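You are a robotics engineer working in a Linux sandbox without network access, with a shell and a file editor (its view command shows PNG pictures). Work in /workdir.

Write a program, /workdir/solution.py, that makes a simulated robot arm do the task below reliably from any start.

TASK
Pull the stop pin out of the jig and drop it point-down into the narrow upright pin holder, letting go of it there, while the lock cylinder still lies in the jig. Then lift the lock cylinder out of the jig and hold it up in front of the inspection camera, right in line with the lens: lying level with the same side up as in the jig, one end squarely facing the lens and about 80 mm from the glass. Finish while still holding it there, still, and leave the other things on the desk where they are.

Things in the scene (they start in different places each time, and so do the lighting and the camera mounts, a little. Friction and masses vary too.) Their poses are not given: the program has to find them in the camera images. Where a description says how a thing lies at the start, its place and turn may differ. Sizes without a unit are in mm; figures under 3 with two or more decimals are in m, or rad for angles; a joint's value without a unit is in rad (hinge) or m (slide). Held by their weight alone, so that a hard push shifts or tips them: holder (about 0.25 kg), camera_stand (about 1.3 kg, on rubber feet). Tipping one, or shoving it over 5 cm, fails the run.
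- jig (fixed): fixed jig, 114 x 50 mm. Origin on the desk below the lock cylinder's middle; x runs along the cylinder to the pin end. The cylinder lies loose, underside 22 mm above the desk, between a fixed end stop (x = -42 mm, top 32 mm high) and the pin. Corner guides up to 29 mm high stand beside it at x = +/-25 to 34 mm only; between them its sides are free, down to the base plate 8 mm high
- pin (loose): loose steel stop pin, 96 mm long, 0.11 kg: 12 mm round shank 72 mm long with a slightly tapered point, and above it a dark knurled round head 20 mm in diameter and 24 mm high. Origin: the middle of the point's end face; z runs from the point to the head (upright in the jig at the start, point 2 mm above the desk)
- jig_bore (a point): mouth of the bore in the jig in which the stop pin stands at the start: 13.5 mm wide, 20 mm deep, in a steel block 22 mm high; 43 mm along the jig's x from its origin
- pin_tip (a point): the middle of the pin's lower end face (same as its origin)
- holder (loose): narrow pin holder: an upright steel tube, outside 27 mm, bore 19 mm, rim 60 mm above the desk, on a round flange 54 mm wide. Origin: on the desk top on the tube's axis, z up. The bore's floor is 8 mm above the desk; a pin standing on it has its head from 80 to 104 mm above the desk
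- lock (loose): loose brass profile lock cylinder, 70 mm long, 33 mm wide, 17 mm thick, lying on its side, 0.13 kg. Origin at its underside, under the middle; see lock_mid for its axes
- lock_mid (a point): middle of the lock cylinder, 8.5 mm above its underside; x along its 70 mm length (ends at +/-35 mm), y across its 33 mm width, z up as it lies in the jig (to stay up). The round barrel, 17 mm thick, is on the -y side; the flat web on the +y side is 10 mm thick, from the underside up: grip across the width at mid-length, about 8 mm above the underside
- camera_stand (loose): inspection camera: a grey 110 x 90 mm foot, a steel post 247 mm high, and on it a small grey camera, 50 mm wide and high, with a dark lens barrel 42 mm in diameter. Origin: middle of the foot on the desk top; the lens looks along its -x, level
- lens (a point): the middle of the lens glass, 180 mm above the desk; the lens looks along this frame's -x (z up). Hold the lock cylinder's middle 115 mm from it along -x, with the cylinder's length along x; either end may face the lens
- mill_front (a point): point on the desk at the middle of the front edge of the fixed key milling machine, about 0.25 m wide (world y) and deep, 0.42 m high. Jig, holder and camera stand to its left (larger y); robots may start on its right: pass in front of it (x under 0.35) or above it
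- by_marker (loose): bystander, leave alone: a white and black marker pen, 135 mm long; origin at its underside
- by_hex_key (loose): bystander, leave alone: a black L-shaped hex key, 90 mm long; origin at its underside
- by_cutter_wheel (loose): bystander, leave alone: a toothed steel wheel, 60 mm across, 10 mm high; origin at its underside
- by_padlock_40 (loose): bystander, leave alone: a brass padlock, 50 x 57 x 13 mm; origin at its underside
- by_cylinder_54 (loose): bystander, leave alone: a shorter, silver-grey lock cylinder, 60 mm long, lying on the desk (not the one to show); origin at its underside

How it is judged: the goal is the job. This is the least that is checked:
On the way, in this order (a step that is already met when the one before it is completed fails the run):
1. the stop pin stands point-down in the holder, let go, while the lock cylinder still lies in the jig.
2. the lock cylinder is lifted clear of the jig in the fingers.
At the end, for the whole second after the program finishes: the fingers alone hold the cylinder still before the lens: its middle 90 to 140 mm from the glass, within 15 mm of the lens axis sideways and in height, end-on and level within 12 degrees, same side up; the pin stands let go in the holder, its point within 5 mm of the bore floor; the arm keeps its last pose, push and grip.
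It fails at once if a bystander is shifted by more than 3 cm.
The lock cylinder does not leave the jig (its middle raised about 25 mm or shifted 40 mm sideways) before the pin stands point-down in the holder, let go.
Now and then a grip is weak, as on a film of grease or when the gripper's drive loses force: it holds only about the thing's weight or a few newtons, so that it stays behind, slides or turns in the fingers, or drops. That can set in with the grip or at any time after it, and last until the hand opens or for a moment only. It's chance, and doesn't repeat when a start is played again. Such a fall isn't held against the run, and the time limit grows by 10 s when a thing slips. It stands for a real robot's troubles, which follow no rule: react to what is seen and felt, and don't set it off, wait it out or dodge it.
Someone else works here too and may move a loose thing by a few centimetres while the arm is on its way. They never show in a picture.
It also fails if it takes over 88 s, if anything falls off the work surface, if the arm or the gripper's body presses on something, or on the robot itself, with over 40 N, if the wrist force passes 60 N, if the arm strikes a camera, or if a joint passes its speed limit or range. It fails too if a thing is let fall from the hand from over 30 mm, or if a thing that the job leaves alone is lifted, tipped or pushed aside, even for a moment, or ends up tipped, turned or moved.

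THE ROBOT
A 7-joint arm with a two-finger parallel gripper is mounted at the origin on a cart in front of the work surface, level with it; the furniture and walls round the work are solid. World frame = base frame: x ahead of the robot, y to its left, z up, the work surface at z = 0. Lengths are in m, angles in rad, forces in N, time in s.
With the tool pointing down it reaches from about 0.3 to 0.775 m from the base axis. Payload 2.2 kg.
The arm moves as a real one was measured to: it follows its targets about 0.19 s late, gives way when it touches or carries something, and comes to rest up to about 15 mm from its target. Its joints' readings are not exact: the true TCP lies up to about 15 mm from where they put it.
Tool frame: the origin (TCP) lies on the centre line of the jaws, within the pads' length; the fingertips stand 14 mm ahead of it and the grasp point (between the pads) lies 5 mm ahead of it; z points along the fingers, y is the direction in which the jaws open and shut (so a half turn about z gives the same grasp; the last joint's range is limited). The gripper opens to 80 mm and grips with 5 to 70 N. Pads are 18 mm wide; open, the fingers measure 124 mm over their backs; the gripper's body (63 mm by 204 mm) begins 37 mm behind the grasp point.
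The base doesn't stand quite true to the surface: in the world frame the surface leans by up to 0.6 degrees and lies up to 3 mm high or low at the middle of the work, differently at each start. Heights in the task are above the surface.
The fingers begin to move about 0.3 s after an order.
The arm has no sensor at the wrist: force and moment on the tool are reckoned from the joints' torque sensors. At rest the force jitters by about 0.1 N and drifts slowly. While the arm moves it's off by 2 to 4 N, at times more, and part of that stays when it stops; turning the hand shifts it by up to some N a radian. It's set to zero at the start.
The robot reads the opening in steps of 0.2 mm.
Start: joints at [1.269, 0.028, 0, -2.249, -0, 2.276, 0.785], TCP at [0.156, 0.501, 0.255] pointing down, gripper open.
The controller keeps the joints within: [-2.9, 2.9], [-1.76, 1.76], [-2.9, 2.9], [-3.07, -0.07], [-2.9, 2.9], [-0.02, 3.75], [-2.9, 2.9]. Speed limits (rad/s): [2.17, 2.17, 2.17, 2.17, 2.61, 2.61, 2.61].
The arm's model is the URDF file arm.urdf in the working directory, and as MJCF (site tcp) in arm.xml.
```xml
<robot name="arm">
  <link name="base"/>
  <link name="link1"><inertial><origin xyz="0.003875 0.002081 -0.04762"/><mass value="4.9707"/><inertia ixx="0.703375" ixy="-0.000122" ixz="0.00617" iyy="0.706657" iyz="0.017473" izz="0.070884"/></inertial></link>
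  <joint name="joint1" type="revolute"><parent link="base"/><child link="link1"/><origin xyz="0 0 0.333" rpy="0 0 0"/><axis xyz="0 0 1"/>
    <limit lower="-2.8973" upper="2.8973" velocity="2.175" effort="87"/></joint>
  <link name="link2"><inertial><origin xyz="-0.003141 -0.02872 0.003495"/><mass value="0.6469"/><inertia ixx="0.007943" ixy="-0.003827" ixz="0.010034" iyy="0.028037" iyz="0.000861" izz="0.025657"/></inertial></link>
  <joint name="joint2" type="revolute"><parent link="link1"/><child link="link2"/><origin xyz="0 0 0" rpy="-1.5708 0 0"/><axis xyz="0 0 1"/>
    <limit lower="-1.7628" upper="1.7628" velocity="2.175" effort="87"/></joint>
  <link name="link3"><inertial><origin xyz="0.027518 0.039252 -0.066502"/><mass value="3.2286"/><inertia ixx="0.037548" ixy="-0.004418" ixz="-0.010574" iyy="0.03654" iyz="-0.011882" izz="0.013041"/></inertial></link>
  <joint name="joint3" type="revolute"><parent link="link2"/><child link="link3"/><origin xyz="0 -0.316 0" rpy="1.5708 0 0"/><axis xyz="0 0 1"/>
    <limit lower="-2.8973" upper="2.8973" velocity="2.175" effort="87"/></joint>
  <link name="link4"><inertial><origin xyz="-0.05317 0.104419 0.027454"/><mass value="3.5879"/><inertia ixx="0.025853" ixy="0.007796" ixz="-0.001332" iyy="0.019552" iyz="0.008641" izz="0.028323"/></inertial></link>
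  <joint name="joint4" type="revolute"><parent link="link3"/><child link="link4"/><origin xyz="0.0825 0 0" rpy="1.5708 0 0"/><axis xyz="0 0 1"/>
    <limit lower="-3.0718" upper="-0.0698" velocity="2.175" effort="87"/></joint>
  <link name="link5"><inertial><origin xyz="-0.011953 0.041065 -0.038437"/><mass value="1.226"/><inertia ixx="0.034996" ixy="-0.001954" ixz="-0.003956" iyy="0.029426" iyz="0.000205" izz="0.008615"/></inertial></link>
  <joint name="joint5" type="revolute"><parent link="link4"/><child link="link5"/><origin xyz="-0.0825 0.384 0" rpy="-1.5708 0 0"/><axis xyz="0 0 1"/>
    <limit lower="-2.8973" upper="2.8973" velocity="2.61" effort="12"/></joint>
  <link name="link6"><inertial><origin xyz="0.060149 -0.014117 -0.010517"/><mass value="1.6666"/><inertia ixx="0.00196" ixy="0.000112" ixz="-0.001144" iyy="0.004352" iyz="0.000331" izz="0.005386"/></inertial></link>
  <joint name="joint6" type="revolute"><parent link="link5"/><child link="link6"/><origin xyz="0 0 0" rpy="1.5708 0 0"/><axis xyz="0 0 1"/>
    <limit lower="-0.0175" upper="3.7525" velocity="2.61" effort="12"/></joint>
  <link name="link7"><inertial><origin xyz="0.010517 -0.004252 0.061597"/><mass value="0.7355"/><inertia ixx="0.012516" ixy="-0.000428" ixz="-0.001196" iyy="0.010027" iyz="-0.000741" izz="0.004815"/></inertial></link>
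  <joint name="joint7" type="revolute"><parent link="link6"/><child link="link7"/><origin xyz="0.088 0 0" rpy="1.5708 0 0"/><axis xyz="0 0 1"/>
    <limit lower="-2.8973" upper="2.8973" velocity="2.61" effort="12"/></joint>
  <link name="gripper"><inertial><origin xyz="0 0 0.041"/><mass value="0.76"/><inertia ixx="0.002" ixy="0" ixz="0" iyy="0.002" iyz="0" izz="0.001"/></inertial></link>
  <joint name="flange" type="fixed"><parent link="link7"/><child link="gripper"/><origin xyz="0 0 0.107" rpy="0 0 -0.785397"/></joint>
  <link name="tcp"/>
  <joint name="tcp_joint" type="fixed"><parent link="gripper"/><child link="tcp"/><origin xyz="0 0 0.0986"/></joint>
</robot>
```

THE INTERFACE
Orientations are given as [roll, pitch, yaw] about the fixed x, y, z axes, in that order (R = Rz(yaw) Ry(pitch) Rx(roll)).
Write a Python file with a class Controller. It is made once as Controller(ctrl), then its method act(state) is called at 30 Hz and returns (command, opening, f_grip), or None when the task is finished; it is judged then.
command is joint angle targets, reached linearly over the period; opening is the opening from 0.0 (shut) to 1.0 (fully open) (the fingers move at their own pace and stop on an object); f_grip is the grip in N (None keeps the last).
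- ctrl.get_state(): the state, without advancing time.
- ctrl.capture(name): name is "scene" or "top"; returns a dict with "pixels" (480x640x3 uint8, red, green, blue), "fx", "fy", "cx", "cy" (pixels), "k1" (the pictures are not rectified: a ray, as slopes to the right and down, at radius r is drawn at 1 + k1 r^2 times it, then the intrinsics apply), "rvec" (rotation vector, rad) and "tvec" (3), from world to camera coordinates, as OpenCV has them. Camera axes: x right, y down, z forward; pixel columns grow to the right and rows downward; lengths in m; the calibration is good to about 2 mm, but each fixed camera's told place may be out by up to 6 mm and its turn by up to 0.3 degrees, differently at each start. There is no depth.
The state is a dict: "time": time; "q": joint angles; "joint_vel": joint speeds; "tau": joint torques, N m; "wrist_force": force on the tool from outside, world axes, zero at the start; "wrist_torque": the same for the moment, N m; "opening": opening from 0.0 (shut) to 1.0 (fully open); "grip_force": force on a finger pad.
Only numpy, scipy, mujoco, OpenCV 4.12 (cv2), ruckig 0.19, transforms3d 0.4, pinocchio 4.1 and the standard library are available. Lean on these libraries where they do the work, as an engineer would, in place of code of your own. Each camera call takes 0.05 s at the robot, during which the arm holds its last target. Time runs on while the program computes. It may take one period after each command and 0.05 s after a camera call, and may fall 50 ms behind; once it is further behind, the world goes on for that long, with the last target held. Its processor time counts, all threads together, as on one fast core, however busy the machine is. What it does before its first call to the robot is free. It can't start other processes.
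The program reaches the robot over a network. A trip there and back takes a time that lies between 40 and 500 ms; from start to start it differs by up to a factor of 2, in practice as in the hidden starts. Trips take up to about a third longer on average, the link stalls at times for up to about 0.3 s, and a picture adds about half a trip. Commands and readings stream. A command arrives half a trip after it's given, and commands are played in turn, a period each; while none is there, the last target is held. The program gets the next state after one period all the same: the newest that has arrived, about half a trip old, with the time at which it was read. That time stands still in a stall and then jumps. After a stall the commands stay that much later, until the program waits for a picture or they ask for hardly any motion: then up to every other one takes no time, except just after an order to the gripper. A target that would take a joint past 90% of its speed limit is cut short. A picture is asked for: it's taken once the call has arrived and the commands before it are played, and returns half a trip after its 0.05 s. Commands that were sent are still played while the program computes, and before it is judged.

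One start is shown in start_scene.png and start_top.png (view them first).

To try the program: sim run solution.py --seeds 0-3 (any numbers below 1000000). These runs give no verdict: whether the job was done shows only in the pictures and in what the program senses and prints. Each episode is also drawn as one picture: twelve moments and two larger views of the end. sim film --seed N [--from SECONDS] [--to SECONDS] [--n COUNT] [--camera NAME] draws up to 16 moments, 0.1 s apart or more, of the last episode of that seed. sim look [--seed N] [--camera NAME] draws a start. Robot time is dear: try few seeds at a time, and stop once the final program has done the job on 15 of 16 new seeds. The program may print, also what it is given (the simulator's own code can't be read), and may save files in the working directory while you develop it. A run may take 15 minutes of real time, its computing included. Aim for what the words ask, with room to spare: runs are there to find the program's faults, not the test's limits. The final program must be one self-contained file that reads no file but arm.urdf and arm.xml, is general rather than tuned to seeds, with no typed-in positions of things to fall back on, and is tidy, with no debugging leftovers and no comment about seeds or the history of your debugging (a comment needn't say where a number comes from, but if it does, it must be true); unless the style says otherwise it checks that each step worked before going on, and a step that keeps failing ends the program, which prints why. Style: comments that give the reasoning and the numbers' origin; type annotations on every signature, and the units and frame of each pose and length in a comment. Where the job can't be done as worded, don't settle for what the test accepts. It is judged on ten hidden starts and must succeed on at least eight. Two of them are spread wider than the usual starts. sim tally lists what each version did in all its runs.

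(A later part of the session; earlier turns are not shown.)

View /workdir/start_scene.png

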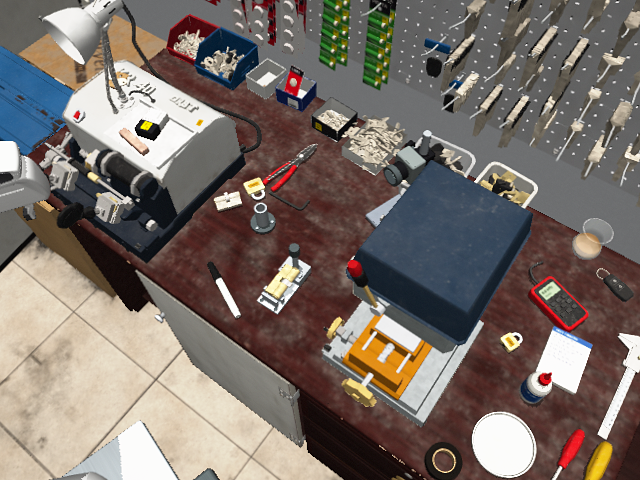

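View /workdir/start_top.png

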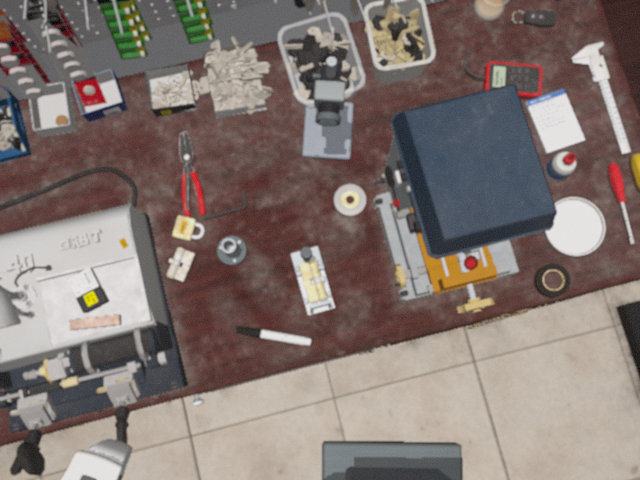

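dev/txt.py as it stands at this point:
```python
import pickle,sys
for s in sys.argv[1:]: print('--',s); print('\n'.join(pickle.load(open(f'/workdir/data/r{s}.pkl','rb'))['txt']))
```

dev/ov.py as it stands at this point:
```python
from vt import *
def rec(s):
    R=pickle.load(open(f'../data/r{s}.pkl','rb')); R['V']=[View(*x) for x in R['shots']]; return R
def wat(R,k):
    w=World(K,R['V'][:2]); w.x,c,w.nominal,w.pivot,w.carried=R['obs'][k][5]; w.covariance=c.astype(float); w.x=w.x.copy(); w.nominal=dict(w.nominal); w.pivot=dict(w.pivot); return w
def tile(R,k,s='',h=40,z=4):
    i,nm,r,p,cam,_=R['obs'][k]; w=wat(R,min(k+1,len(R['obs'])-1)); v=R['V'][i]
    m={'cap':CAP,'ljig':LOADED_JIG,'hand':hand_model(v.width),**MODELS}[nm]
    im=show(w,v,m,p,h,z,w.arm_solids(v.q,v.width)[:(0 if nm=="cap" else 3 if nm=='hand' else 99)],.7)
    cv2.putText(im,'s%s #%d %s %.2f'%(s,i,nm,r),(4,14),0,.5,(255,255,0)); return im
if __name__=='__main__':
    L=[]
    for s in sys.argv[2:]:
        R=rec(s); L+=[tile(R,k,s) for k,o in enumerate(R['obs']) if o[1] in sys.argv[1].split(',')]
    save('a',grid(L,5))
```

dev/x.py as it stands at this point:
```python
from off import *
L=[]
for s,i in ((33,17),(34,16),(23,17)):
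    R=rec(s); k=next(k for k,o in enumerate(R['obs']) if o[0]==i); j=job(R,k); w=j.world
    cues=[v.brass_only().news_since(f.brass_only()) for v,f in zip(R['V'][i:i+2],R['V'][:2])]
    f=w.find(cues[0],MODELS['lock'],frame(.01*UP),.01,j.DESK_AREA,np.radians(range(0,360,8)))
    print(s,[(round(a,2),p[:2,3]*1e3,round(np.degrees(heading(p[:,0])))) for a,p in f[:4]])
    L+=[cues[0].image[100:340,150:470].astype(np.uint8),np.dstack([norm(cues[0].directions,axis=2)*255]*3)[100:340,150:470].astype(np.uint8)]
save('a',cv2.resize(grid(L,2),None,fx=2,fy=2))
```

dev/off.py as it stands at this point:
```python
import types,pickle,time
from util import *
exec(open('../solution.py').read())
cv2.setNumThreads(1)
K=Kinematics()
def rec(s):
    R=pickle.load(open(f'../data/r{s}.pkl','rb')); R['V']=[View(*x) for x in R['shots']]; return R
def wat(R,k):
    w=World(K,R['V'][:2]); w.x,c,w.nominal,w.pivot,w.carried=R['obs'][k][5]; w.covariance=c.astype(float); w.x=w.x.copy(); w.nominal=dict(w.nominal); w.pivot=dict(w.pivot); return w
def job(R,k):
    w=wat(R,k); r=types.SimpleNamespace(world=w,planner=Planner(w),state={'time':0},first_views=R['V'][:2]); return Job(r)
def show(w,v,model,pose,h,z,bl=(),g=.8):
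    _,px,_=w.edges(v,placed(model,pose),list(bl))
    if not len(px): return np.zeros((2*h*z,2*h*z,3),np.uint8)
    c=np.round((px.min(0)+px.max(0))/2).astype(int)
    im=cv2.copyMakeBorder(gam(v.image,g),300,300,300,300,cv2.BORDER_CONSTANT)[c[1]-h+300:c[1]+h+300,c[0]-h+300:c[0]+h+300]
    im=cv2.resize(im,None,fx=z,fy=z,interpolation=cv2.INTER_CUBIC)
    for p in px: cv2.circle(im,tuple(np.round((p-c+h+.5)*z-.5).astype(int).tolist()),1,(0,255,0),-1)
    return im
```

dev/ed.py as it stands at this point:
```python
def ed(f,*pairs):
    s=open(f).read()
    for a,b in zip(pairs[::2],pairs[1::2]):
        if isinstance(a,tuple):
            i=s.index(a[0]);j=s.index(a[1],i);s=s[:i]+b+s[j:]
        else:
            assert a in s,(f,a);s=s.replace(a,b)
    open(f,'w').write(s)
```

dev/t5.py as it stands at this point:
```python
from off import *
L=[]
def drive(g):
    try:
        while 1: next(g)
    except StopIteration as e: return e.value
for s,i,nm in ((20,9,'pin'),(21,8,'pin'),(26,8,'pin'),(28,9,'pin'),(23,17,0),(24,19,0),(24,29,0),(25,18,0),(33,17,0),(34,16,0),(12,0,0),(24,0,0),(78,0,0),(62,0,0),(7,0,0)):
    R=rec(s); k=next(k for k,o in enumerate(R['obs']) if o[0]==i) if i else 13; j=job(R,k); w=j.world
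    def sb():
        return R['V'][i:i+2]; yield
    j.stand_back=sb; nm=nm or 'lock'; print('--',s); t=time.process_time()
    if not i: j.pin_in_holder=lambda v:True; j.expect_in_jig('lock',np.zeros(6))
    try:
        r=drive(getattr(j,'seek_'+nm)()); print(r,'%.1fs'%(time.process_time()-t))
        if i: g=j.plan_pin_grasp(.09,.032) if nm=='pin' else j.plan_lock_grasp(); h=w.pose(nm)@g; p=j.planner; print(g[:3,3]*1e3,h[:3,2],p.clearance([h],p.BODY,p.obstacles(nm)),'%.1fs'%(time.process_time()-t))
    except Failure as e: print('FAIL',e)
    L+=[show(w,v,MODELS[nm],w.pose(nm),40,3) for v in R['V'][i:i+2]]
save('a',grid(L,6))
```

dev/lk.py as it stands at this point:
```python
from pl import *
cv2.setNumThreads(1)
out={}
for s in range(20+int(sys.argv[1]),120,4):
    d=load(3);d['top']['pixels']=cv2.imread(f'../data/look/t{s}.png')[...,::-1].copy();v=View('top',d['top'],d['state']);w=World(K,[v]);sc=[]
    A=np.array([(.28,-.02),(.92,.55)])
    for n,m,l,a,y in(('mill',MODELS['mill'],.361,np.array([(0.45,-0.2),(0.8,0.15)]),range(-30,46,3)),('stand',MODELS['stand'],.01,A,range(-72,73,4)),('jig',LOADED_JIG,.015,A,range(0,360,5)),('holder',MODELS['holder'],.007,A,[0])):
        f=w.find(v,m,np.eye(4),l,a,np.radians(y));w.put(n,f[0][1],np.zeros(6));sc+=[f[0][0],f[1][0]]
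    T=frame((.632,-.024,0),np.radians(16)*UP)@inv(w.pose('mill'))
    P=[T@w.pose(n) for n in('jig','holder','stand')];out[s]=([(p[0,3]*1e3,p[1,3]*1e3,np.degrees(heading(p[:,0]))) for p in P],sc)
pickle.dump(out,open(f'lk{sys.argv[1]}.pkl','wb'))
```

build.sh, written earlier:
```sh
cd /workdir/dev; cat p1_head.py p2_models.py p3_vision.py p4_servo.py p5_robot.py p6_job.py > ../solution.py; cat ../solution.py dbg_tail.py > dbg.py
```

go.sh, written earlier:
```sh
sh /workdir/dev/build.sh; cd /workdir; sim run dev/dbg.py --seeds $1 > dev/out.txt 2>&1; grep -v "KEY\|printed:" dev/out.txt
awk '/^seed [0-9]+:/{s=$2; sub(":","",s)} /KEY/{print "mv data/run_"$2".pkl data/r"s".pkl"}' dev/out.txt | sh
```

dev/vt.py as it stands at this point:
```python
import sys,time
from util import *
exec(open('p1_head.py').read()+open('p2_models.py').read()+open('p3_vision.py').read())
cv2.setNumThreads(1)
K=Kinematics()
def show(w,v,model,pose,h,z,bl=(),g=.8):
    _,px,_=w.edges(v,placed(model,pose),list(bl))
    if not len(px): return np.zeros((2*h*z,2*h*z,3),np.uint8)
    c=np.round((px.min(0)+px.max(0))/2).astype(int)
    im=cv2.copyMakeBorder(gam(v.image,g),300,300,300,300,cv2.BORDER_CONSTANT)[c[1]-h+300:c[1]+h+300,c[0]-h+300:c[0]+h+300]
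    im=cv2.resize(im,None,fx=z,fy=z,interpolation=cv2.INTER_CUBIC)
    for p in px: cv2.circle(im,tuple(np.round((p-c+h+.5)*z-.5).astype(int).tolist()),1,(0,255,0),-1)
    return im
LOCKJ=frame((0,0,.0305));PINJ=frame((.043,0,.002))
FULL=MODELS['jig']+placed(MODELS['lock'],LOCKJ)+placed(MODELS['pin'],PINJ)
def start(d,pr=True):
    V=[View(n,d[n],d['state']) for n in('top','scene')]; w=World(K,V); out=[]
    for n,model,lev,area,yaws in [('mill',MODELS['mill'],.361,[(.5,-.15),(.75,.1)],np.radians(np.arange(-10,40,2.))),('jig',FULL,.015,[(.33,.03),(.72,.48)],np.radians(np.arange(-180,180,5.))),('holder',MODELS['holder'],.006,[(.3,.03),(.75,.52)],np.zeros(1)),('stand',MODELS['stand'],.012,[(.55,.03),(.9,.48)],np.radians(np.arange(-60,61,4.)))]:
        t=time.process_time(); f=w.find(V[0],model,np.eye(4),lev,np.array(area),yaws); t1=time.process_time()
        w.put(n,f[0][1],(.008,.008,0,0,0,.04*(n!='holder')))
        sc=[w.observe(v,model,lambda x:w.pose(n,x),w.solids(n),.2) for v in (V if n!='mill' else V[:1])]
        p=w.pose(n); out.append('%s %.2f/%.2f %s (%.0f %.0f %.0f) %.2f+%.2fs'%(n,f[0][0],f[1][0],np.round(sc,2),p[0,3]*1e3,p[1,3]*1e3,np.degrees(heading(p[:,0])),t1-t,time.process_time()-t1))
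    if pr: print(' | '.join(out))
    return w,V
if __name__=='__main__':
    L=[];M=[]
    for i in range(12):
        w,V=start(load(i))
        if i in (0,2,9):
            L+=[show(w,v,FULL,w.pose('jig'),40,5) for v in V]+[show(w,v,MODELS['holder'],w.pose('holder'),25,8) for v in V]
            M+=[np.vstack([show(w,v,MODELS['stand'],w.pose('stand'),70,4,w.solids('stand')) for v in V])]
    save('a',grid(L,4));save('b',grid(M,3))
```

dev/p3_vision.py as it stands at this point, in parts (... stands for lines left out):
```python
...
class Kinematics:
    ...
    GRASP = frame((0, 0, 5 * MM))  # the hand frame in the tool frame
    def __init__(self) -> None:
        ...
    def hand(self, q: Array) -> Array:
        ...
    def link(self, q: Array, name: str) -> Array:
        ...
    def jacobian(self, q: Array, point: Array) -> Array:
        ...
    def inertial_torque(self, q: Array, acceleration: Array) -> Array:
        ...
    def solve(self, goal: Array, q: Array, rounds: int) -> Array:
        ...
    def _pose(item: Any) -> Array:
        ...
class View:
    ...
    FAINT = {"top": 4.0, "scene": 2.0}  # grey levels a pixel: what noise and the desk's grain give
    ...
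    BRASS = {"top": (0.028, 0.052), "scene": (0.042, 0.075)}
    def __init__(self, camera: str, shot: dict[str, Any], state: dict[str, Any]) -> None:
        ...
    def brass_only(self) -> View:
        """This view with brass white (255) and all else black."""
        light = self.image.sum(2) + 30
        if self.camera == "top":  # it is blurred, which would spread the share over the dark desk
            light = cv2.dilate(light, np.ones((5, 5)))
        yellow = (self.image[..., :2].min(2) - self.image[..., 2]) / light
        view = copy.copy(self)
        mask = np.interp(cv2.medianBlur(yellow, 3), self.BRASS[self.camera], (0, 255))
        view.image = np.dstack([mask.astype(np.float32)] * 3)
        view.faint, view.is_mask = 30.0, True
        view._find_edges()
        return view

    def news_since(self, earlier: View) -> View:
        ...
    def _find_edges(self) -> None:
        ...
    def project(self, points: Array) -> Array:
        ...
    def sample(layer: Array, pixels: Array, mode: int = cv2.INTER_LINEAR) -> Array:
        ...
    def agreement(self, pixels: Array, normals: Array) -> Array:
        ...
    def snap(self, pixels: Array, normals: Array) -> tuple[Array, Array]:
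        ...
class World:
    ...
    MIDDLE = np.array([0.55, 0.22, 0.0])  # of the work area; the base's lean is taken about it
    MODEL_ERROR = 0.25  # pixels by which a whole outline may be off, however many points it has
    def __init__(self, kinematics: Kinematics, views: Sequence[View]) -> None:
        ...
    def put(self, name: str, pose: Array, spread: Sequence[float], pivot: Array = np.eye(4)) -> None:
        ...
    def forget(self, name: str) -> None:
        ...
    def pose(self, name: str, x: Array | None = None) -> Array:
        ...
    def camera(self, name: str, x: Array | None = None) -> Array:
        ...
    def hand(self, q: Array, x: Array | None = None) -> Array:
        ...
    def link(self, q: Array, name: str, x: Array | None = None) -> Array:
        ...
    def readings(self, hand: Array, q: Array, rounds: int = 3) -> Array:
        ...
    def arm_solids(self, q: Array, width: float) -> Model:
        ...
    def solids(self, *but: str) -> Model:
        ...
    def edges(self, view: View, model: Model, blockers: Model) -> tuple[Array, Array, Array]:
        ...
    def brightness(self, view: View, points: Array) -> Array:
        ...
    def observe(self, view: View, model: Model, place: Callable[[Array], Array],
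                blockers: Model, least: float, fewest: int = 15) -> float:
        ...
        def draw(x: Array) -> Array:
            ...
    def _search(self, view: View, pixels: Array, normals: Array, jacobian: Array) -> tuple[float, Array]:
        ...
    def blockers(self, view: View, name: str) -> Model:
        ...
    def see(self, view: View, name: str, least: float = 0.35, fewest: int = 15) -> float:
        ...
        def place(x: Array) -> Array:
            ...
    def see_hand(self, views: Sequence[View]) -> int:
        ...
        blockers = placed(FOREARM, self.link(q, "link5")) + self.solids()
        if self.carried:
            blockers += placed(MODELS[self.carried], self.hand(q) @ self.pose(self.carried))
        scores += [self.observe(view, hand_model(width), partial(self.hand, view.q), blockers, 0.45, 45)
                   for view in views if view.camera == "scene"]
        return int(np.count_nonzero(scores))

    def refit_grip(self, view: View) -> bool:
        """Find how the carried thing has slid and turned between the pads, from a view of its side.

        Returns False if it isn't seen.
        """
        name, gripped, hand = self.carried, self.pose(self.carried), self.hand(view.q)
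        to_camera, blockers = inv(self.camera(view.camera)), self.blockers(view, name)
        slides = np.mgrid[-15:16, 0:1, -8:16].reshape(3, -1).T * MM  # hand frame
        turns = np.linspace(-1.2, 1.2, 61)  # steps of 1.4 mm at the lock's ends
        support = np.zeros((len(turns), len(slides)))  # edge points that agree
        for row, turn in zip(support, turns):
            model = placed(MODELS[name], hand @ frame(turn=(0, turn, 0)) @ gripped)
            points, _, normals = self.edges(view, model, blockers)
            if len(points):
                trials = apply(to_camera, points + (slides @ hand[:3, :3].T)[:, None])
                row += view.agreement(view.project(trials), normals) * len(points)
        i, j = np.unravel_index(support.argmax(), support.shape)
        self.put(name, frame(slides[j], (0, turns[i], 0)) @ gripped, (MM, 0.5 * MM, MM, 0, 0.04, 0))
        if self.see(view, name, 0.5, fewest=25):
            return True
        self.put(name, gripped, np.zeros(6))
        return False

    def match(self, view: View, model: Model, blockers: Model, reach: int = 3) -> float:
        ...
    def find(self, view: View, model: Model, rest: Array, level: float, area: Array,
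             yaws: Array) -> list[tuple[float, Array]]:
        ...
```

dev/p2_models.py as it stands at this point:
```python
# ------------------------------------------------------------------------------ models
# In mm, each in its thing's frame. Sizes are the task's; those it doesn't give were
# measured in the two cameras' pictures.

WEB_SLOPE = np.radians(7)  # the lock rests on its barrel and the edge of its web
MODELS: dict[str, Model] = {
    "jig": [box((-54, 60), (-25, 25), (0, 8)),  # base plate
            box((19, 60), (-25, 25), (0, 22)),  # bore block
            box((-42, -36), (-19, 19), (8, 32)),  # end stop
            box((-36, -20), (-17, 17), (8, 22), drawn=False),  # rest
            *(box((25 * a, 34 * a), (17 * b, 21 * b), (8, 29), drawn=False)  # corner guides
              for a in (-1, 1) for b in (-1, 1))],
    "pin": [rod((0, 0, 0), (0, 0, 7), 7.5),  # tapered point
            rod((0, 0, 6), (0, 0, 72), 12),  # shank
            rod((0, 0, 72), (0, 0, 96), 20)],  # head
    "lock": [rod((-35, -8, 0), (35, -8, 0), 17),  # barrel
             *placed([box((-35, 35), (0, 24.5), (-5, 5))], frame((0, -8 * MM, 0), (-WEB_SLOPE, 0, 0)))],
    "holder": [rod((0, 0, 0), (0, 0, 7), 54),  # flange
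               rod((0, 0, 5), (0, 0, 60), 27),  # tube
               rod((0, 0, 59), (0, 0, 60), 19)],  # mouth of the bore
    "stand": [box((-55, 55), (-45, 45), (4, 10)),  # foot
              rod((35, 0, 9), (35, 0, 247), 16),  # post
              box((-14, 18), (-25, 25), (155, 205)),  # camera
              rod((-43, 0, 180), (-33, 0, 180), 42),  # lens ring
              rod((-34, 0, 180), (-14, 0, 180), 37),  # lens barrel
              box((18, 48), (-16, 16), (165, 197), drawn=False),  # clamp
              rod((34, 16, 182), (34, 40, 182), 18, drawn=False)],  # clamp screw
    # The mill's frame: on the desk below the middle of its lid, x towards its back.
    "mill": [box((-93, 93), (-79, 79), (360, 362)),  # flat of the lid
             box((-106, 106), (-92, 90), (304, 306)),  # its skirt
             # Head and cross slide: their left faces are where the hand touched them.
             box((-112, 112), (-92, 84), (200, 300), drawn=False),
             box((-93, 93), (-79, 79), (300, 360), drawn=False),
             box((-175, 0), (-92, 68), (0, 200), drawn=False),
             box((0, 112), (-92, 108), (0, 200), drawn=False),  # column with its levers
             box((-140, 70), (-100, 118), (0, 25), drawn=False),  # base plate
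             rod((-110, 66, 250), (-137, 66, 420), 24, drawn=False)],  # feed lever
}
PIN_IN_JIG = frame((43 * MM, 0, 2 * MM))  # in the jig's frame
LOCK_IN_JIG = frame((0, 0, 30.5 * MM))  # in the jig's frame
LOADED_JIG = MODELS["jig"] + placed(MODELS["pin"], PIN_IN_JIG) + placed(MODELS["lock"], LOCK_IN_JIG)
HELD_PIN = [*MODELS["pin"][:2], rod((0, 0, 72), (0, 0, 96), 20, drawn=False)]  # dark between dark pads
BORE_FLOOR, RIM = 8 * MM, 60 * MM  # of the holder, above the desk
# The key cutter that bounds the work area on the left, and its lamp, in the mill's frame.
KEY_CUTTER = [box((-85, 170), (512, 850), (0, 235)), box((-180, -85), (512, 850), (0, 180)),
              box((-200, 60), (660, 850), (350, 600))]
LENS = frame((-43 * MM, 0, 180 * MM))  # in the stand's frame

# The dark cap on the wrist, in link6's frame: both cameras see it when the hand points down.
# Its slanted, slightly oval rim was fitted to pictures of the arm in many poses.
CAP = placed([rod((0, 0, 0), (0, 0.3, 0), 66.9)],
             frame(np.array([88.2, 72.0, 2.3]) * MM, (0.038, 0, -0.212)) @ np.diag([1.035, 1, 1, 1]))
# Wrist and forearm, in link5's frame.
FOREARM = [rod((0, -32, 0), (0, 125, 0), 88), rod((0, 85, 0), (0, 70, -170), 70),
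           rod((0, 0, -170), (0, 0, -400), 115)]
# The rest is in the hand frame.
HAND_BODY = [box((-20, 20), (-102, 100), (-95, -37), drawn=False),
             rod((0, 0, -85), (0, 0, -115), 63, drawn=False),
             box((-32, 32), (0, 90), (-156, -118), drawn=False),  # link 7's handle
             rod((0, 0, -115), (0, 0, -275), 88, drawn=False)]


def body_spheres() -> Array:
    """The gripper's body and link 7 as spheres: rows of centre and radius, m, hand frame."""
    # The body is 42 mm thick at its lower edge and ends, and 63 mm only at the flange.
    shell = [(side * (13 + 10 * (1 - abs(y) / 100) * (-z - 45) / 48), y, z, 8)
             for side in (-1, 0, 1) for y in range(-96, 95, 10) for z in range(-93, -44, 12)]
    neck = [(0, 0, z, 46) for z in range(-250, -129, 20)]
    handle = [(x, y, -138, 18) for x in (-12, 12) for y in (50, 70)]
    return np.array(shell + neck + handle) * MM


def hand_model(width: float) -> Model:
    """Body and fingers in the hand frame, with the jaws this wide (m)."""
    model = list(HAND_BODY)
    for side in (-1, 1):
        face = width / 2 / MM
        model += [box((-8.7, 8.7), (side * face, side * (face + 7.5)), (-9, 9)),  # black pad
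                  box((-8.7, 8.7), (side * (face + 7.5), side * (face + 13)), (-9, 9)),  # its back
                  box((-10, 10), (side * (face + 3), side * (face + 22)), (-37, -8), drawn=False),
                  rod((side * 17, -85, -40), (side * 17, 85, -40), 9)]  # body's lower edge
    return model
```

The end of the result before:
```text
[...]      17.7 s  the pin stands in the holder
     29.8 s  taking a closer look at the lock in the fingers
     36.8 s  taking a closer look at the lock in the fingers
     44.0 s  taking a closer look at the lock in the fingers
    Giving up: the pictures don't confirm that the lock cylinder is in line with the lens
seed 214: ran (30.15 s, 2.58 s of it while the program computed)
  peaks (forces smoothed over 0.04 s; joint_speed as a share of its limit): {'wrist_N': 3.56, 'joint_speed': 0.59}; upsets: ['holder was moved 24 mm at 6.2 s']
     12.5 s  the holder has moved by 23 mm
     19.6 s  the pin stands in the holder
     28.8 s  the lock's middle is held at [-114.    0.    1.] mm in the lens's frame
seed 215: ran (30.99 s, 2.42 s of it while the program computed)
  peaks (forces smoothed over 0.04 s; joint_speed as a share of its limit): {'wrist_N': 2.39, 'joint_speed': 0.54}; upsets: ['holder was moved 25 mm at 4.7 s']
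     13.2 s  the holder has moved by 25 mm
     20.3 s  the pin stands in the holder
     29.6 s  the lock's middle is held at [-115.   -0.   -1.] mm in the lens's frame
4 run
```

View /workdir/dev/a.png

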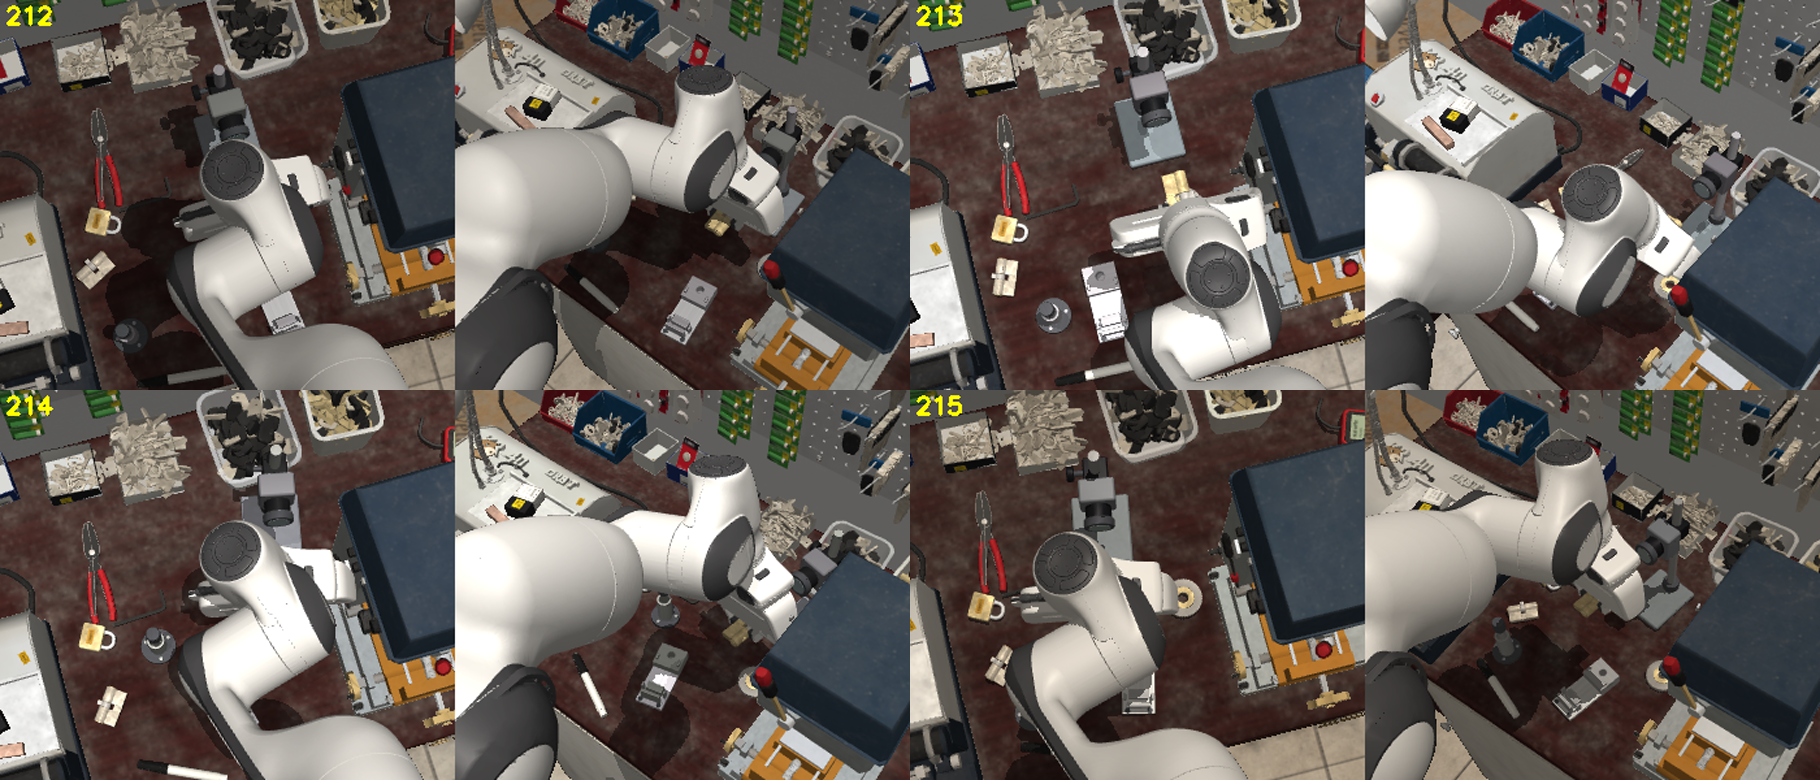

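```bash
cd /workdir/dev; sh go.sh 213; python txt.py 213 | tail -32; cat > x.py <<'E'
from ov import *
R=rec(213); L=[]
for k,o in enumerate(R['obs']):
    if o[1]=='lock' and len(L)<8:
        L.append(tile(R,k,213,90,2))
        i,nm,r,p,cam,_=o; w=wat(R,k); v=R['V'][i].brass_only()
        L.append(show(w,v,MODELS['lock'],p,30,6,w.blockers(v,'lock')))
save('a',grid(L,4))
E
python x.py
```

View /workdir/dev/a.png

```text
seed 213: ran (55.33 s, 6.85 s of it while the program computed)
  peaks (forces smoothed over 0.04 s; joint_speed as a share of its limit): {'wrist_N': 3.53, 'joint_speed': 0.6}
     18.0 s  the pin stands in the holder
     26.0 s  poor grip on the lock: 31.9 mm, 39 N
     32.7 s  taking a closer look at the lock in the fingers
     39.7 s  taking a closer look at the lock in the fingers
     46.9 s  taking a closer look at the lock in the fingers
    Giving up: the pictures don't confirm that the lock cylinder is in line with the lens
seed 213 drawn, picture: /workdir/pics/film_87_213.png
1 run
 39.4 #20 scene hand 0.00 n=0 NO [600.6 177.3 178.9] d [0. 0. 0.] [0. 0. 0.]
 39.2 #19 top stand 0.73 n=148 NO [762.1 217.9   0. ] d [0. 0. 0.] [0. 0. 0.]
 39.2 #19 top stand 0.73 n=148 ok [762.1 217.8   0. ] d [ 0. -0.  0.] [ 0.  0. -0.]
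 39.4 #20 scene stand 0.65 n=182 NO [762.1 217.8   0. ] d [0. 0. 0.] [0. 0. 0.]
 39.4 #20 scene stand 0.65 n=182 ok [762.1 217.8   0. ] d [0. 0. 0.] [ 0.  0. -0.]
 39.4 #20 scene lock 0.00 n=0 NO [610.  179.7 179.5] d [0. 0. 0.] [0. 0. 0.]
 39.7 ** taking a closer look at the lock in the fingers
 42.4 #21 scene cap 0.59 n=108 NO [521.2 307.6 363.9] d [0. 0. 0.] [0. 0. 0.]
 42.4 #21 scene hand 0.74 n=46 ok [572.2 183.9 178.2] d [-0.4 -0.4 -0.6] [-0.1  0.1 -0. ]
 42.4 #21 scene lock 0.46 n=51 NO [585.5 173.2 178.4] d [0. 0. 0.] [0. 0. 0.]
   refit False [ 0.  0. -0.] [-0. -0. -0.]
 46.4 #22 top cap 0.94 n=140 ok [433.2 121.7 323.7] d [ 0.  0. -0.] [-0. -0.  0.]
 46.6 #23 scene cap 0.93 n=128 ok [433.3 121.8 324. ] d [0.1 0.1 0.3] [ 0. -0. -0.]
 46.6 #23 scene hand 0.00 n=0 NO [600.8 177.5 179.3] d [0. 0. 0.] [0. 0. 0.]
 46.4 #22 top stand 0.72 n=148 NO [762.1 217.8   0. ] d [0. 0. 0.] [0. 0. 0.]
 46.4 #22 top stand 0.72 n=148 ok [762.1 217.8   0. ] d [0. 0. 0.] [0. 0. 0.]
 46.6 #23 scene stand 0.65 n=182 NO [762.1 217.8   0. ] d [0. 0. 0.] [0. 0. 0.]
 46.6 #23 scene stand 0.65 n=182 ok [762.1 217.8   0. ] d [-0.1 -0.   0. ] [ 0.  0. -0.]
 46.6 #23 scene lock 0.00 n=0 NO [610.2 179.8 179.9] d [0. 0. 0.] [0. 0. 0.]
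 46.9 ** taking a closer look at the lock in the fingers
 49.5 #24 scene cap 0.61 n=107 ok [522.1 306.3 364.7] d [ 0.4 -0.7  0.3] [-0.  -0.  -0.1]
 49.5 #24 scene hand 0.66 n=46 ok [573.1 183.2 179.3] d [-0.5  0.  -0.2] [0.  0.1 0. ]
 49.5 #24 scene lock 0.44 n=52 NO [585.5 172.8 179.2] d [0. 0. 0.] [0. 0. 0.]
   refit False [ 0.  0. -0.] [-0. -0. -0.]
 53.4 #25 top cap 0.93 n=140 ok [433.  121.8 323.6] d [-0.2  0.3 -0.1] [-0.   0.   0.1]
 53.6 #26 scene cap 0.93 n=128 ok [433.  122.  323.7] d [0.1 0.  0.1] [ 0. -0. -0.]
 53.6 #26 scene hand 0.00 n=0 NO [600.4 177.9 178.9] d [0. 0. 0.] [0. 0. 0.]
 53.4 #25 top stand 0.73 n=148 NO [762.  217.8   0. ] d [0. 0. 0.] [0. 0. 0.]
 53.4 #25 top stand 0.73 n=148 ok [762.1 217.8   0. ] d [ 0.1 -0.   0. ] [ 0.  0. -0.]
 53.6 #26 scene stand 0.65 n=182 NO [762.1 217.8   0. ] d [0. 0. 0.] [0. 0. 0.]
 53.6 #26 scene stand 0.65 n=182 ok [762.  217.8   0. ] d [-0.1  0.   0. ] [ 0.  0. -0.]
 53.6 #26 scene lock 0.00 n=0 NO [609.8 180.2 179.5] d [0. 0. 0.] [0. 0. 0.]
```

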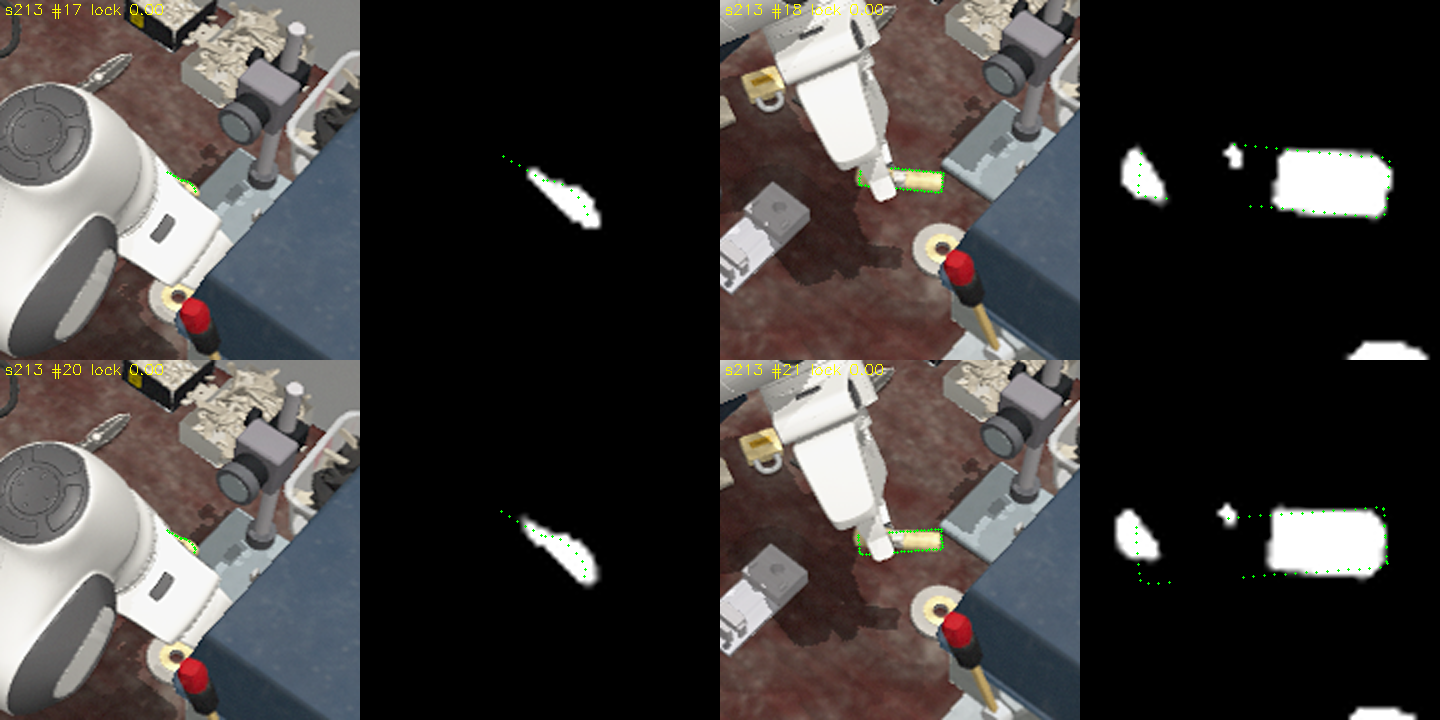

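```bash
cd /workdir/dev; python txt.py 213 | grep pick; cat > x.py <<'E'
from off import *
L=[]
for s in (213,22,26,28,31,32):
    R=rec(s)
    ks=[k for k,o in enumerate(R['obs']) if o[1]=='lock' and o[5][4]=='lock' and R['obs'][k-1][1]=='hand']
    for k in ks[:3]:
        w=wat(R,k); g=wat(R,k-1).pose('lock') if s not in (31,32) else w.pose('lock'); v=R['V'][R['obs'][k][0]]
        L.append(show(w,v,MODELS['lock']+placed(hand_model(v.width)[4:7]+hand_model(v.width)[8:11],inv(g)),w.hand(v.q)@g,28,8,[],1.3))
save('a',grid(L,4))
E
python x.py
```

View /workdir/dev/a.png

```text
  6.1 pick pin [ 0.  0. 83.] rpy [ 0.   0.  59.3] clear 62.2 [ 0.5  0.5 -0.  -2.  -0.   2.5  0.3]
 10.2 picked True width 17.7 49.96700383722782 [0.2 0.  0.6]
 18.1 pick lock [-10.  -0.  -2.] rpy [  0.  -28.   14.3] clear 8.1 [ 1.   0.6 -0.4 -2.4 -0.2  3.5  1.4]
 27.7 picked True width 31.7 49.997456992095124 [-0.9  0.   1.1]
```

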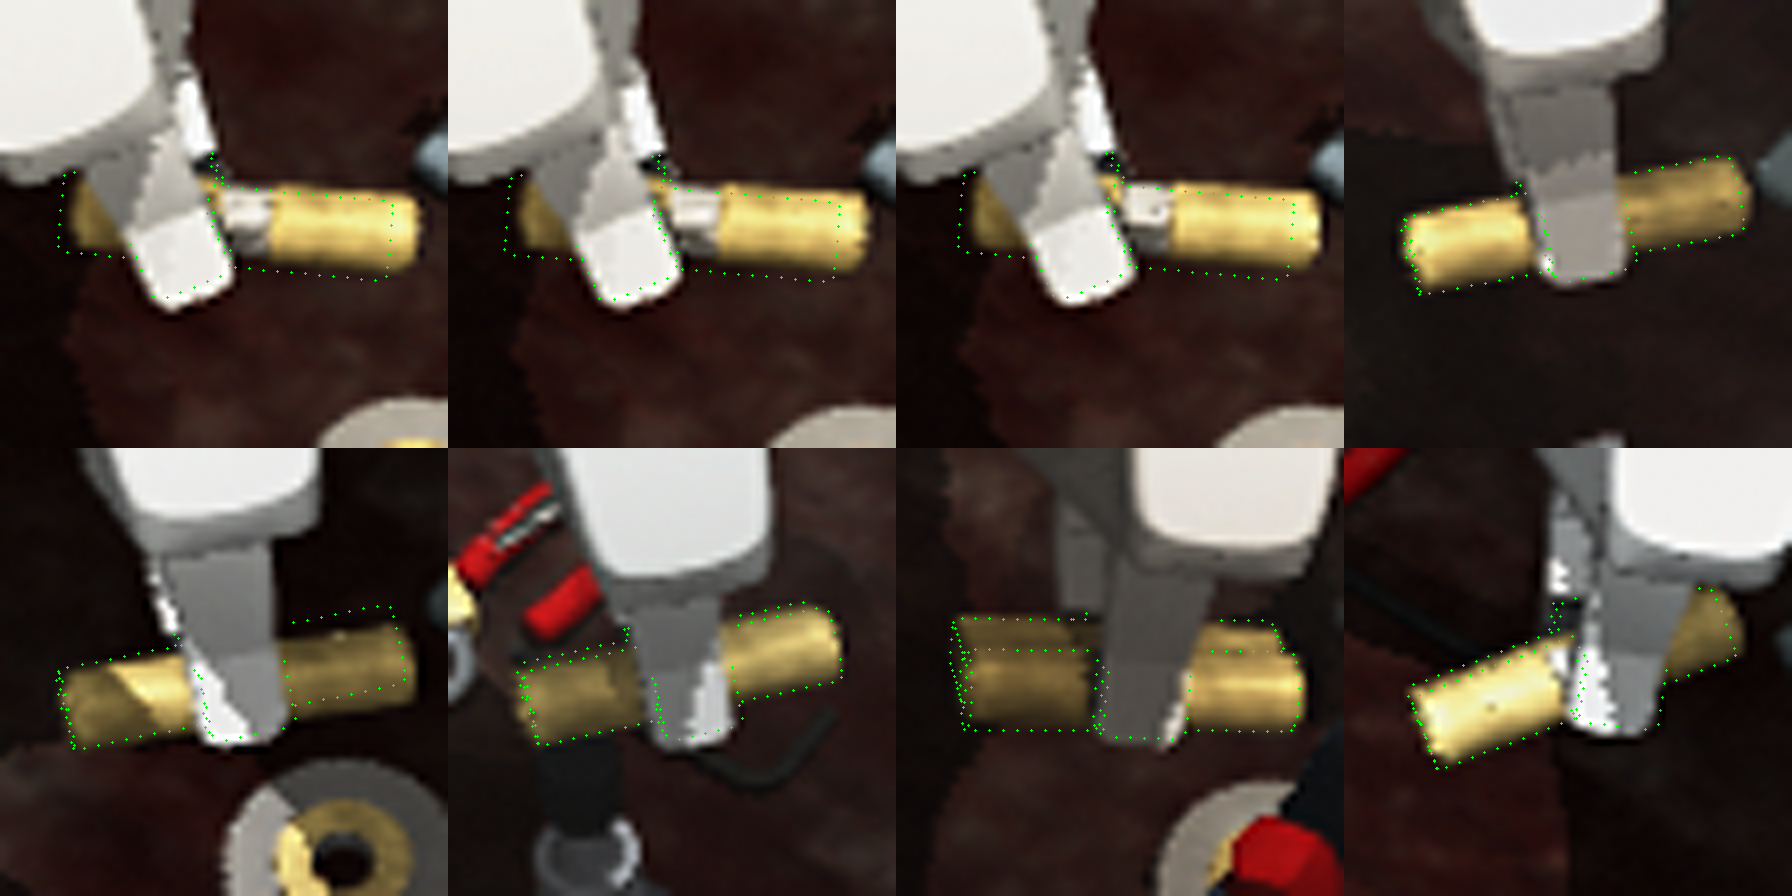

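```bash
cd /workdir/dev; cat > t6.py <<'E'
from off import *
for s in (213,22,26,28,31,32):
    R=rec(s)
    ks=[k for k,o in enumerate(R['obs']) if o[1]=='lock' and o[5][4]=='lock' and R['obs'][k-1][1]=='hand']
    for k in ks[:3]:
        w=wat(R,k); g=wat(R,k-1).pose('lock'); w.put('lock',g,np.zeros(6)); v=R['V'][R['obs'][k][0]].brass_only()
        sc=[]; see=w.see; w.see=lambda v,n,l,fewest: sc.append(see(v,n,.01)) or 1
        w.refit_grip(v); d=w.pose('lock')@inv(g); print('insp',s,'%.2f'%sc[0],d[:3,3]*1e3,np.degrees(difference(d,np.eye(4))[4]).round(1))
o=[];o2=[]
for s in (4,8,9,10,11,12,13,14,15,16,17,18,62,78,84,96,22,26,28,29,30):
    R=rec(s);k=[k for k,o in enumerate(R['obs']) if o[5][4]=='lock' and o[1]=='stand' and R['V'][o[0]].camera=='scene'][0];v=R['V'][R['obs'][k][0]]
    j=job(R,k); o.append(j.grip_change(v) or -1)
    j=job(R,13); j.world.forget('pin'); j.expect_in_jig("lock", (4 * MM, 0.7 * MM, 0.5 * MM, 0, 0, 0.02)); o2.append([j.world.see(v.brass_only(),'lock',.01) for v in R['V'][1::-1]])
print(np.array(o)); print(np.array(o2).T)
E
python t6.py; python - <<'E'
from ed import ed
ed('p3_vision.py',('        light = self.image.sum(2) + 30','        yellow = (self'),
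'''        # Taken of a pixel's own light, the share would spread with the blur over the dark desk.
        light = cv2.dilate(self.image.sum(2) + 30, np.ones((5, 5) if self.camera == "top" else (3, 3)))
''')
ed('p2_models.py','''17),  # barrel
''','''17),  # barrel
             rod((-5, -8, 0), (5, -8, 0), 18, drawn=False),  # steel cam
''')
E
sh build.sh; python t6.py
```

```text
insp 213 0.48 [5.77 0.01 1.27] 0.7
insp 213 0.46 [ 5.87 -0.02  4.36] 7.4
insp 213 0.44 [ 5.   -0.03  4.13] 7.6
insp 22 0.64 [ 0.03 -0.01 -0.69] -0.6
insp 26 0.62 [0.84 0.01 2.14] -3.3
insp 28 0.63 [-2.04  0.    0.08] 0.3
insp 31 0.72 [-3.85  0.08  1.81] -10.5
insp 32 0.68 [4.77 0.01 0.1 ] 11.6
[0.52 0.46 0.6  0.36 1.32 0.29 0.43 0.79 0.52 0.47 0.58 0.68 0.7  0.36 0.31 0.36 0.45 0.55 0.58 1.02 0.61]
[[0.69 0.71 0.71 0.73 0.7  0.72 0.7  0.77 0.63 0.71 0.71 0.67 0.7  0.51 0.75 0.75 0.68 0.73 0.73 0.72 0.71]
 [0.68 0.67 0.66 0.68 0.69 0.67 0.7  0.74 0.71 0.72 0.73 0.7  0.67 0.53 0.74 0.65 0.68 0.68 0.64 0.64 0.71]]
insp 213 0.46 [ 3.13 -0.01  6.72] 10.9
insp 213 0.49 [ 4.05 -0.01  4.34] 7.4
insp 213 0.52 [ 4.63 -0.02  4.05] 7.2
insp 22 0.62 [ 0.33  0.01 -0.19] -0.3
insp 26 0.67 [ 0.95 -0.02  2.36] -3.3
insp 28 0.65 [-1.   -0.01  0.07] 1.4
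insp 31 0.69 [-3.13  0.01  1.85] -11.5
insp 32 0.62 [ 5.93  0.03 -0.38] 12.2
[0.52 0.51 0.66 0.38 1.32 0.42 0.43 0.94 0.55 0.63 0.58 0.63 0.78 1.11 0.55 0.47 0.47 0.53 0.53 1.04 0.64]
[[0.73 0.76 0.72 0.78 0.73 0.71 0.75 0.79 0.65 0.71 0.76 0.69 0.71 0.48 0.8  0.75 0.72 0.74 0.76 0.75 0.71]
 [0.7  0.7  0.7  0.73 0.73 0.69 0.72 0.78 0.74 0.74 0.76 0.73 0.69 0.53 0.77 0.66 0.71 0.7  0.67 0.66 0.74]]
```

```bash
cd /workdir/dev; python - <<'E'
from ed import ed
ed('p3_vision.py',('        # Taken of a pixel','        yellow = (self'),
'''        light = self.image.sum(2) + 30
        if self.camera == "top":  # it is blurred, which would spread the share over the dark desk
            light = cv2.dilate(light, np.ones((5, 5)))
''',
('    def refit_grip','    def match'),
'''    def refit_grip(self, mask: View) -> bool:
        """Find how the carried thing has slid and turned between the pads, from a mask of its side.

        The fingers leave too little of its outline for edges to tell, so areas are matched,
        in the plane midway between the pads. Returns False if it isn't seen.
        """
        name, gripped, hand = self.carried, self.pose(self.carried), self.hand(mask.q)
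        eye = self.camera(mask.camera)[:3, 3]
        half, slide = 66, 15  # the plane's half size and the largest slide, in cells of 1 mm
        cells = np.mgrid[-half:half + 1, 0:1, -half:half + 1].squeeze()
        plane = apply(hand, cells.reshape(3, -1).T * MM)
        behind = plane + 0.05 * (plane - eye)  # on the same rays, some 50 mm further

        def cover(points: Array, solids: Iterable[Solid]) -> Array:
            return np.any([s.hides(points, eye) for s in solids], 0).reshape(cells.shape[1:])

        white = self.brightness(mask, plane).reshape(cells.shape[1:]) / 255
        evidence = white - (1 - white) * ~cover(plane, self.blockers(mask, name))  # 0 where hidden
        evidence = cv2.GaussianBlur(evidence.astype(np.float32), (0, 0), 1.5)
        turns, overlaps = np.linspace(-1.2, 1.2, 81), []
        for turn in turns:
            model = placed(MODELS[name], hand @ frame(turn=(0, turn, 0)) @ gripped)
            area = cover(behind, model) & ~cover(behind, (s for s in model if not s.drawn))
            template = area[slide:-slide, slide:-slide].astype(np.float32)
            overlaps.append(cv2.matchTemplate(evidence, template, cv2.TM_CCORR))
        if np.max(overlaps) < 350:  # mm^2: a third of the lock's side
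            return False
        # The mean of the near ties is steadier than the single best.
        i, x, z = np.argwhere(overlaps > 0.98 * np.max(overlaps)).T
        slip = frame(np.array([x.mean() - slide, 0, z.mean() - slide]) * MM, (0, turns[i].mean(), 0))
        self.put(name, slip @ gripped, np.zeros(6))
        return True

''')
ed('t6.py',"sc=[]; see=w.see; w.see=lambda v,n,l,fewest: sc.append(see(v,n,.01)) or 1","t=time.process_time(); MX.clear()","'%.2f'%sc[0]","'%.0f %.2fs'%(max(MX),time.process_time()-t)","from off import *","from off import *\nMX=[];_mt=cv2.matchTemplate\ndef mt(*a):\n    r=_mt(*a);MX.append(r.max());return r\ncv2.matchTemplate=mt",
"o=[];o2=[]","""        for e in ((8,-6,.5),(-8,6,-.7)):
            w.put('lock',frame((e[0]*MM,0,e[1]*MM),(0,e[2],0))@g,np.zeros(6)); r=w.refit_grip(v); d=w.pose('lock')@inv(g); print('      ',r,d[:3,3]*1e3,np.degrees(difference(d,np.eye(4))[4]).round(1))
o=[];o2=[]""")
E
sh build.sh; python t6.py
```

```text
insp 213 500 1.85s [4.5 0.  0.5] 0.4
       True [4.33 0.   0.58] 0.6
       True [4.33 0.   0.63] 0.9
insp 213 504 1.85s [4.67 0.   0.  ] 0.6
       True [4.55 0.   0.14] 0.6
       True [ 4.72  0.   -0.09] 0.7
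insp 213 508 1.90s [ 4.5   0.   -0.25] 0.6
       True [ 4.22  0.   -0.31] 0.3
       True [ 4.34  0.   -0.4 ] 0.6
insp 22 726 1.81s [ 0.5  0.  -0.4] -0.7
       True [ 0.3   0.   -0.39] -0.2
       True [ 0.29  0.   -0.58] -0.4
insp 26 750 1.81s [1.   0.   2.12] -3.9
       True [0.96 0.   2.12] -3.2
       True [0.84 0.   2.05] -3.2
insp 28 774 1.81s [-1.5   0.    0.25] 0.4
       True [-1.75  0.    0.14] 0.4
       True [-1.47  0.    0.26] 0.4
insp 31 1027 1.86s [-3.25  0.    1.67] -10.7
       True [-2.79  0.    1.8 ] -10.9
       True [-3.36  0.    1.65] -10.7
insp 32 655 1.85s [ 6.5  0.  -0.5] 11.2
       True [ 6.4   0.   -0.84] 11.7
       True [ 6.66  0.   -0.7 ] 11.6
[0.52 0.46 0.6  0.36 1.32 0.29 0.43 0.79 0.52 0.47 0.58 0.68 0.7  0.36 0.31 0.36 0.45 0.55 0.58 1.02 0.61]
[[0.71 0.74 0.75 0.77 0.72 0.74 0.74 0.81 0.66 0.75 0.74 0.7  0.73 0.54 0.8  0.8  0.71 0.77 0.77 0.74 0.74]
 [0.7  0.7  0.7  0.7  0.72 0.69 0.72 0.79 0.74 0.75 0.76 0.73 0.69 0.56 0.76 0.68 0.71 0.7  0.66 0.66 0.74]]
```

```bash
cd /workdir/dev; python - <<'E'
from ed import ed
ed('p3_vision.py',('        cells = np.mgrid[-half','        if np.max(overlaps) < 350'),
'''        grid = apply(hand, np.mgrid[-half:half + 1, 0:1, -half:half + 1].squeeze().transpose(1, 2, 0) * MM)
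        points, inner = grid.reshape(-1, 3), grid[slide:-slide, slide:-slide]
        white = self.brightness(mask, points) / 255
        hidden = np.any([s.hides(points, eye) for s in self.blockers(mask, name)], 0)
        evidence = np.float32(white - (1 - white) * ~hidden).reshape(grid.shape[:2])
        evidence = cv2.GaussianBlur(evidence, (0, 0), 1.5)
        behind = (inner + 0.05 * (inner - eye)).reshape(-1, 3)  # on the same rays, past the thing
        turns, overlaps = np.linspace(-1.2, 1.2, 61), []  # steps of 1.4 mm at the lock's ends
        for turn in turns:
            area = np.zeros(len(behind), np.float32)
            model = placed(MODELS[name], hand @ frame(turn=(0, turn, 0)) @ gripped)
            for solid in sorted(model, key=lambda s: not s.drawn):  # the steel cam blots out the brass
                area[solid.hides(behind, eye)] = solid.drawn
            overlaps.append(cv2.matchTemplate(evidence, area.reshape(inner.shape[:2]), cv2.TM_CCORR))
''')
E
sh build.sh; python t6.py | grep insp; python -m pyflakes ../solution.py; python t5.py | grep -v "^False\|stands" | tr '\n' ' '; timeout 900 python lk.py 2>&1 | tail -5;  cd ..; md5sum solution.py; sim run solution.py --seeds 213 | grep -v "printed:\|drawn"
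```

```text
insp 213 500 0.80s [4.4 0.  0.6] 0.5
insp 213 504 0.79s [4.67 0.   0.33] 0.8
insp 213 508 0.80s [ 4.33  0.   -0.17] 0.8
insp 22 726 0.87s [ 0.5   0.   -0.33] 0.0
insp 26 750 0.77s [1.   0.   2.14] -3.6
insp 28 774 0.75s [-1.5   0.    0.33] 0.0
insp 31 1028 0.78s [-3.29  0.    1.71] -10.8
insp 32 654 0.80s [ 6.4  0.  -0.6] 11.9
-- 20   0.0 s  the pin has fallen to [506. 345.   3.] mm [-6.13  0.04 90.67] [-0.17  0.58 -0.8 ] 0.00937572132459915 3.4s -- 21   0.0 s  the pin has fallen to [587. 199.   7.] mm [-6.03  0.   90.06] [ 0.15  0.22 -0.96] -0.007064076614602295 3.0s -- 26   0.0 s  the pin has fallen to [512. 227.   7.] mm [-6.36 -0.   90.04] [ 0.07  0.25 -0.96] 0.008331386289223277 3.0s -- 28   0.0 s  the pin has fallen to [506. 349.   6.] mm [-4.89 -0.   90.07] [ 0.   -0.01 -1.  ] 0.011929794456599196 3.0s -- 23   0.0 s  the lock has fallen to [607. 101.  19.] mm FAIL the lock cylinder has landed upside down -- 24   0.0 s  the lock has fallen to [561. 180.   9.] mm [-10.09   0.     7.01] [-0.11 -0.05 -0.99] 0.030656513305121813 3.9s -- 24   0.0 s  the lock has fallen to [556. 176.   8.] mm [-15.17   0.     8.26] [-0.11 -0.04 -0.99] 0.0300288347265162 3.9s -- 25   0.0 s  the lock has fallen to [523. 154.   9.] mm FAIL the lock cylinder has landed upside down -- 33   0.0 s  the lock has fallen to [548. 221.   9.] mm FAIL the lock cylinder has landed upside down -- 34   0.0 s  the lock has fallen to [625. 104.  29.] mm FAIL the hand has no room or reach to grip the lock and show it -- 12   0.0 s  the lock lies in the jig -- 24   0.0 s  the lock lies in the jig -- 78   0.0 s  the lock lies in the jig -- 62   0.0 s  the lock lies in the jig -- 7   0.0 s  the lock lies in the jig Traceback (most recent call last):
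  File "/workdir/dev/lk.py", line 4, in <module>
    for s in range(20+int(sys.argv[1]),120,4):
                          ~~~~~~~~^^^
IndexError: list index out of range
7fc9ceafd994f49dd3a7c872f24a4513  solution.py
seed 213: ran (38.77 s, 5.22 s of it while the program computed)
  peaks (forces smoothed over 0.04 s; joint_speed as a share of its limit): {'wrist_N': 3.61, 'joint_speed': 0.59}
     17.9 s  the pin stands in the holder
     30.0 s  taking a closer look at the lock in the fingers
     37.4 s  the lock's middle is held at [-115.    1.   -2.] mm in the lens's frame
1 run
```

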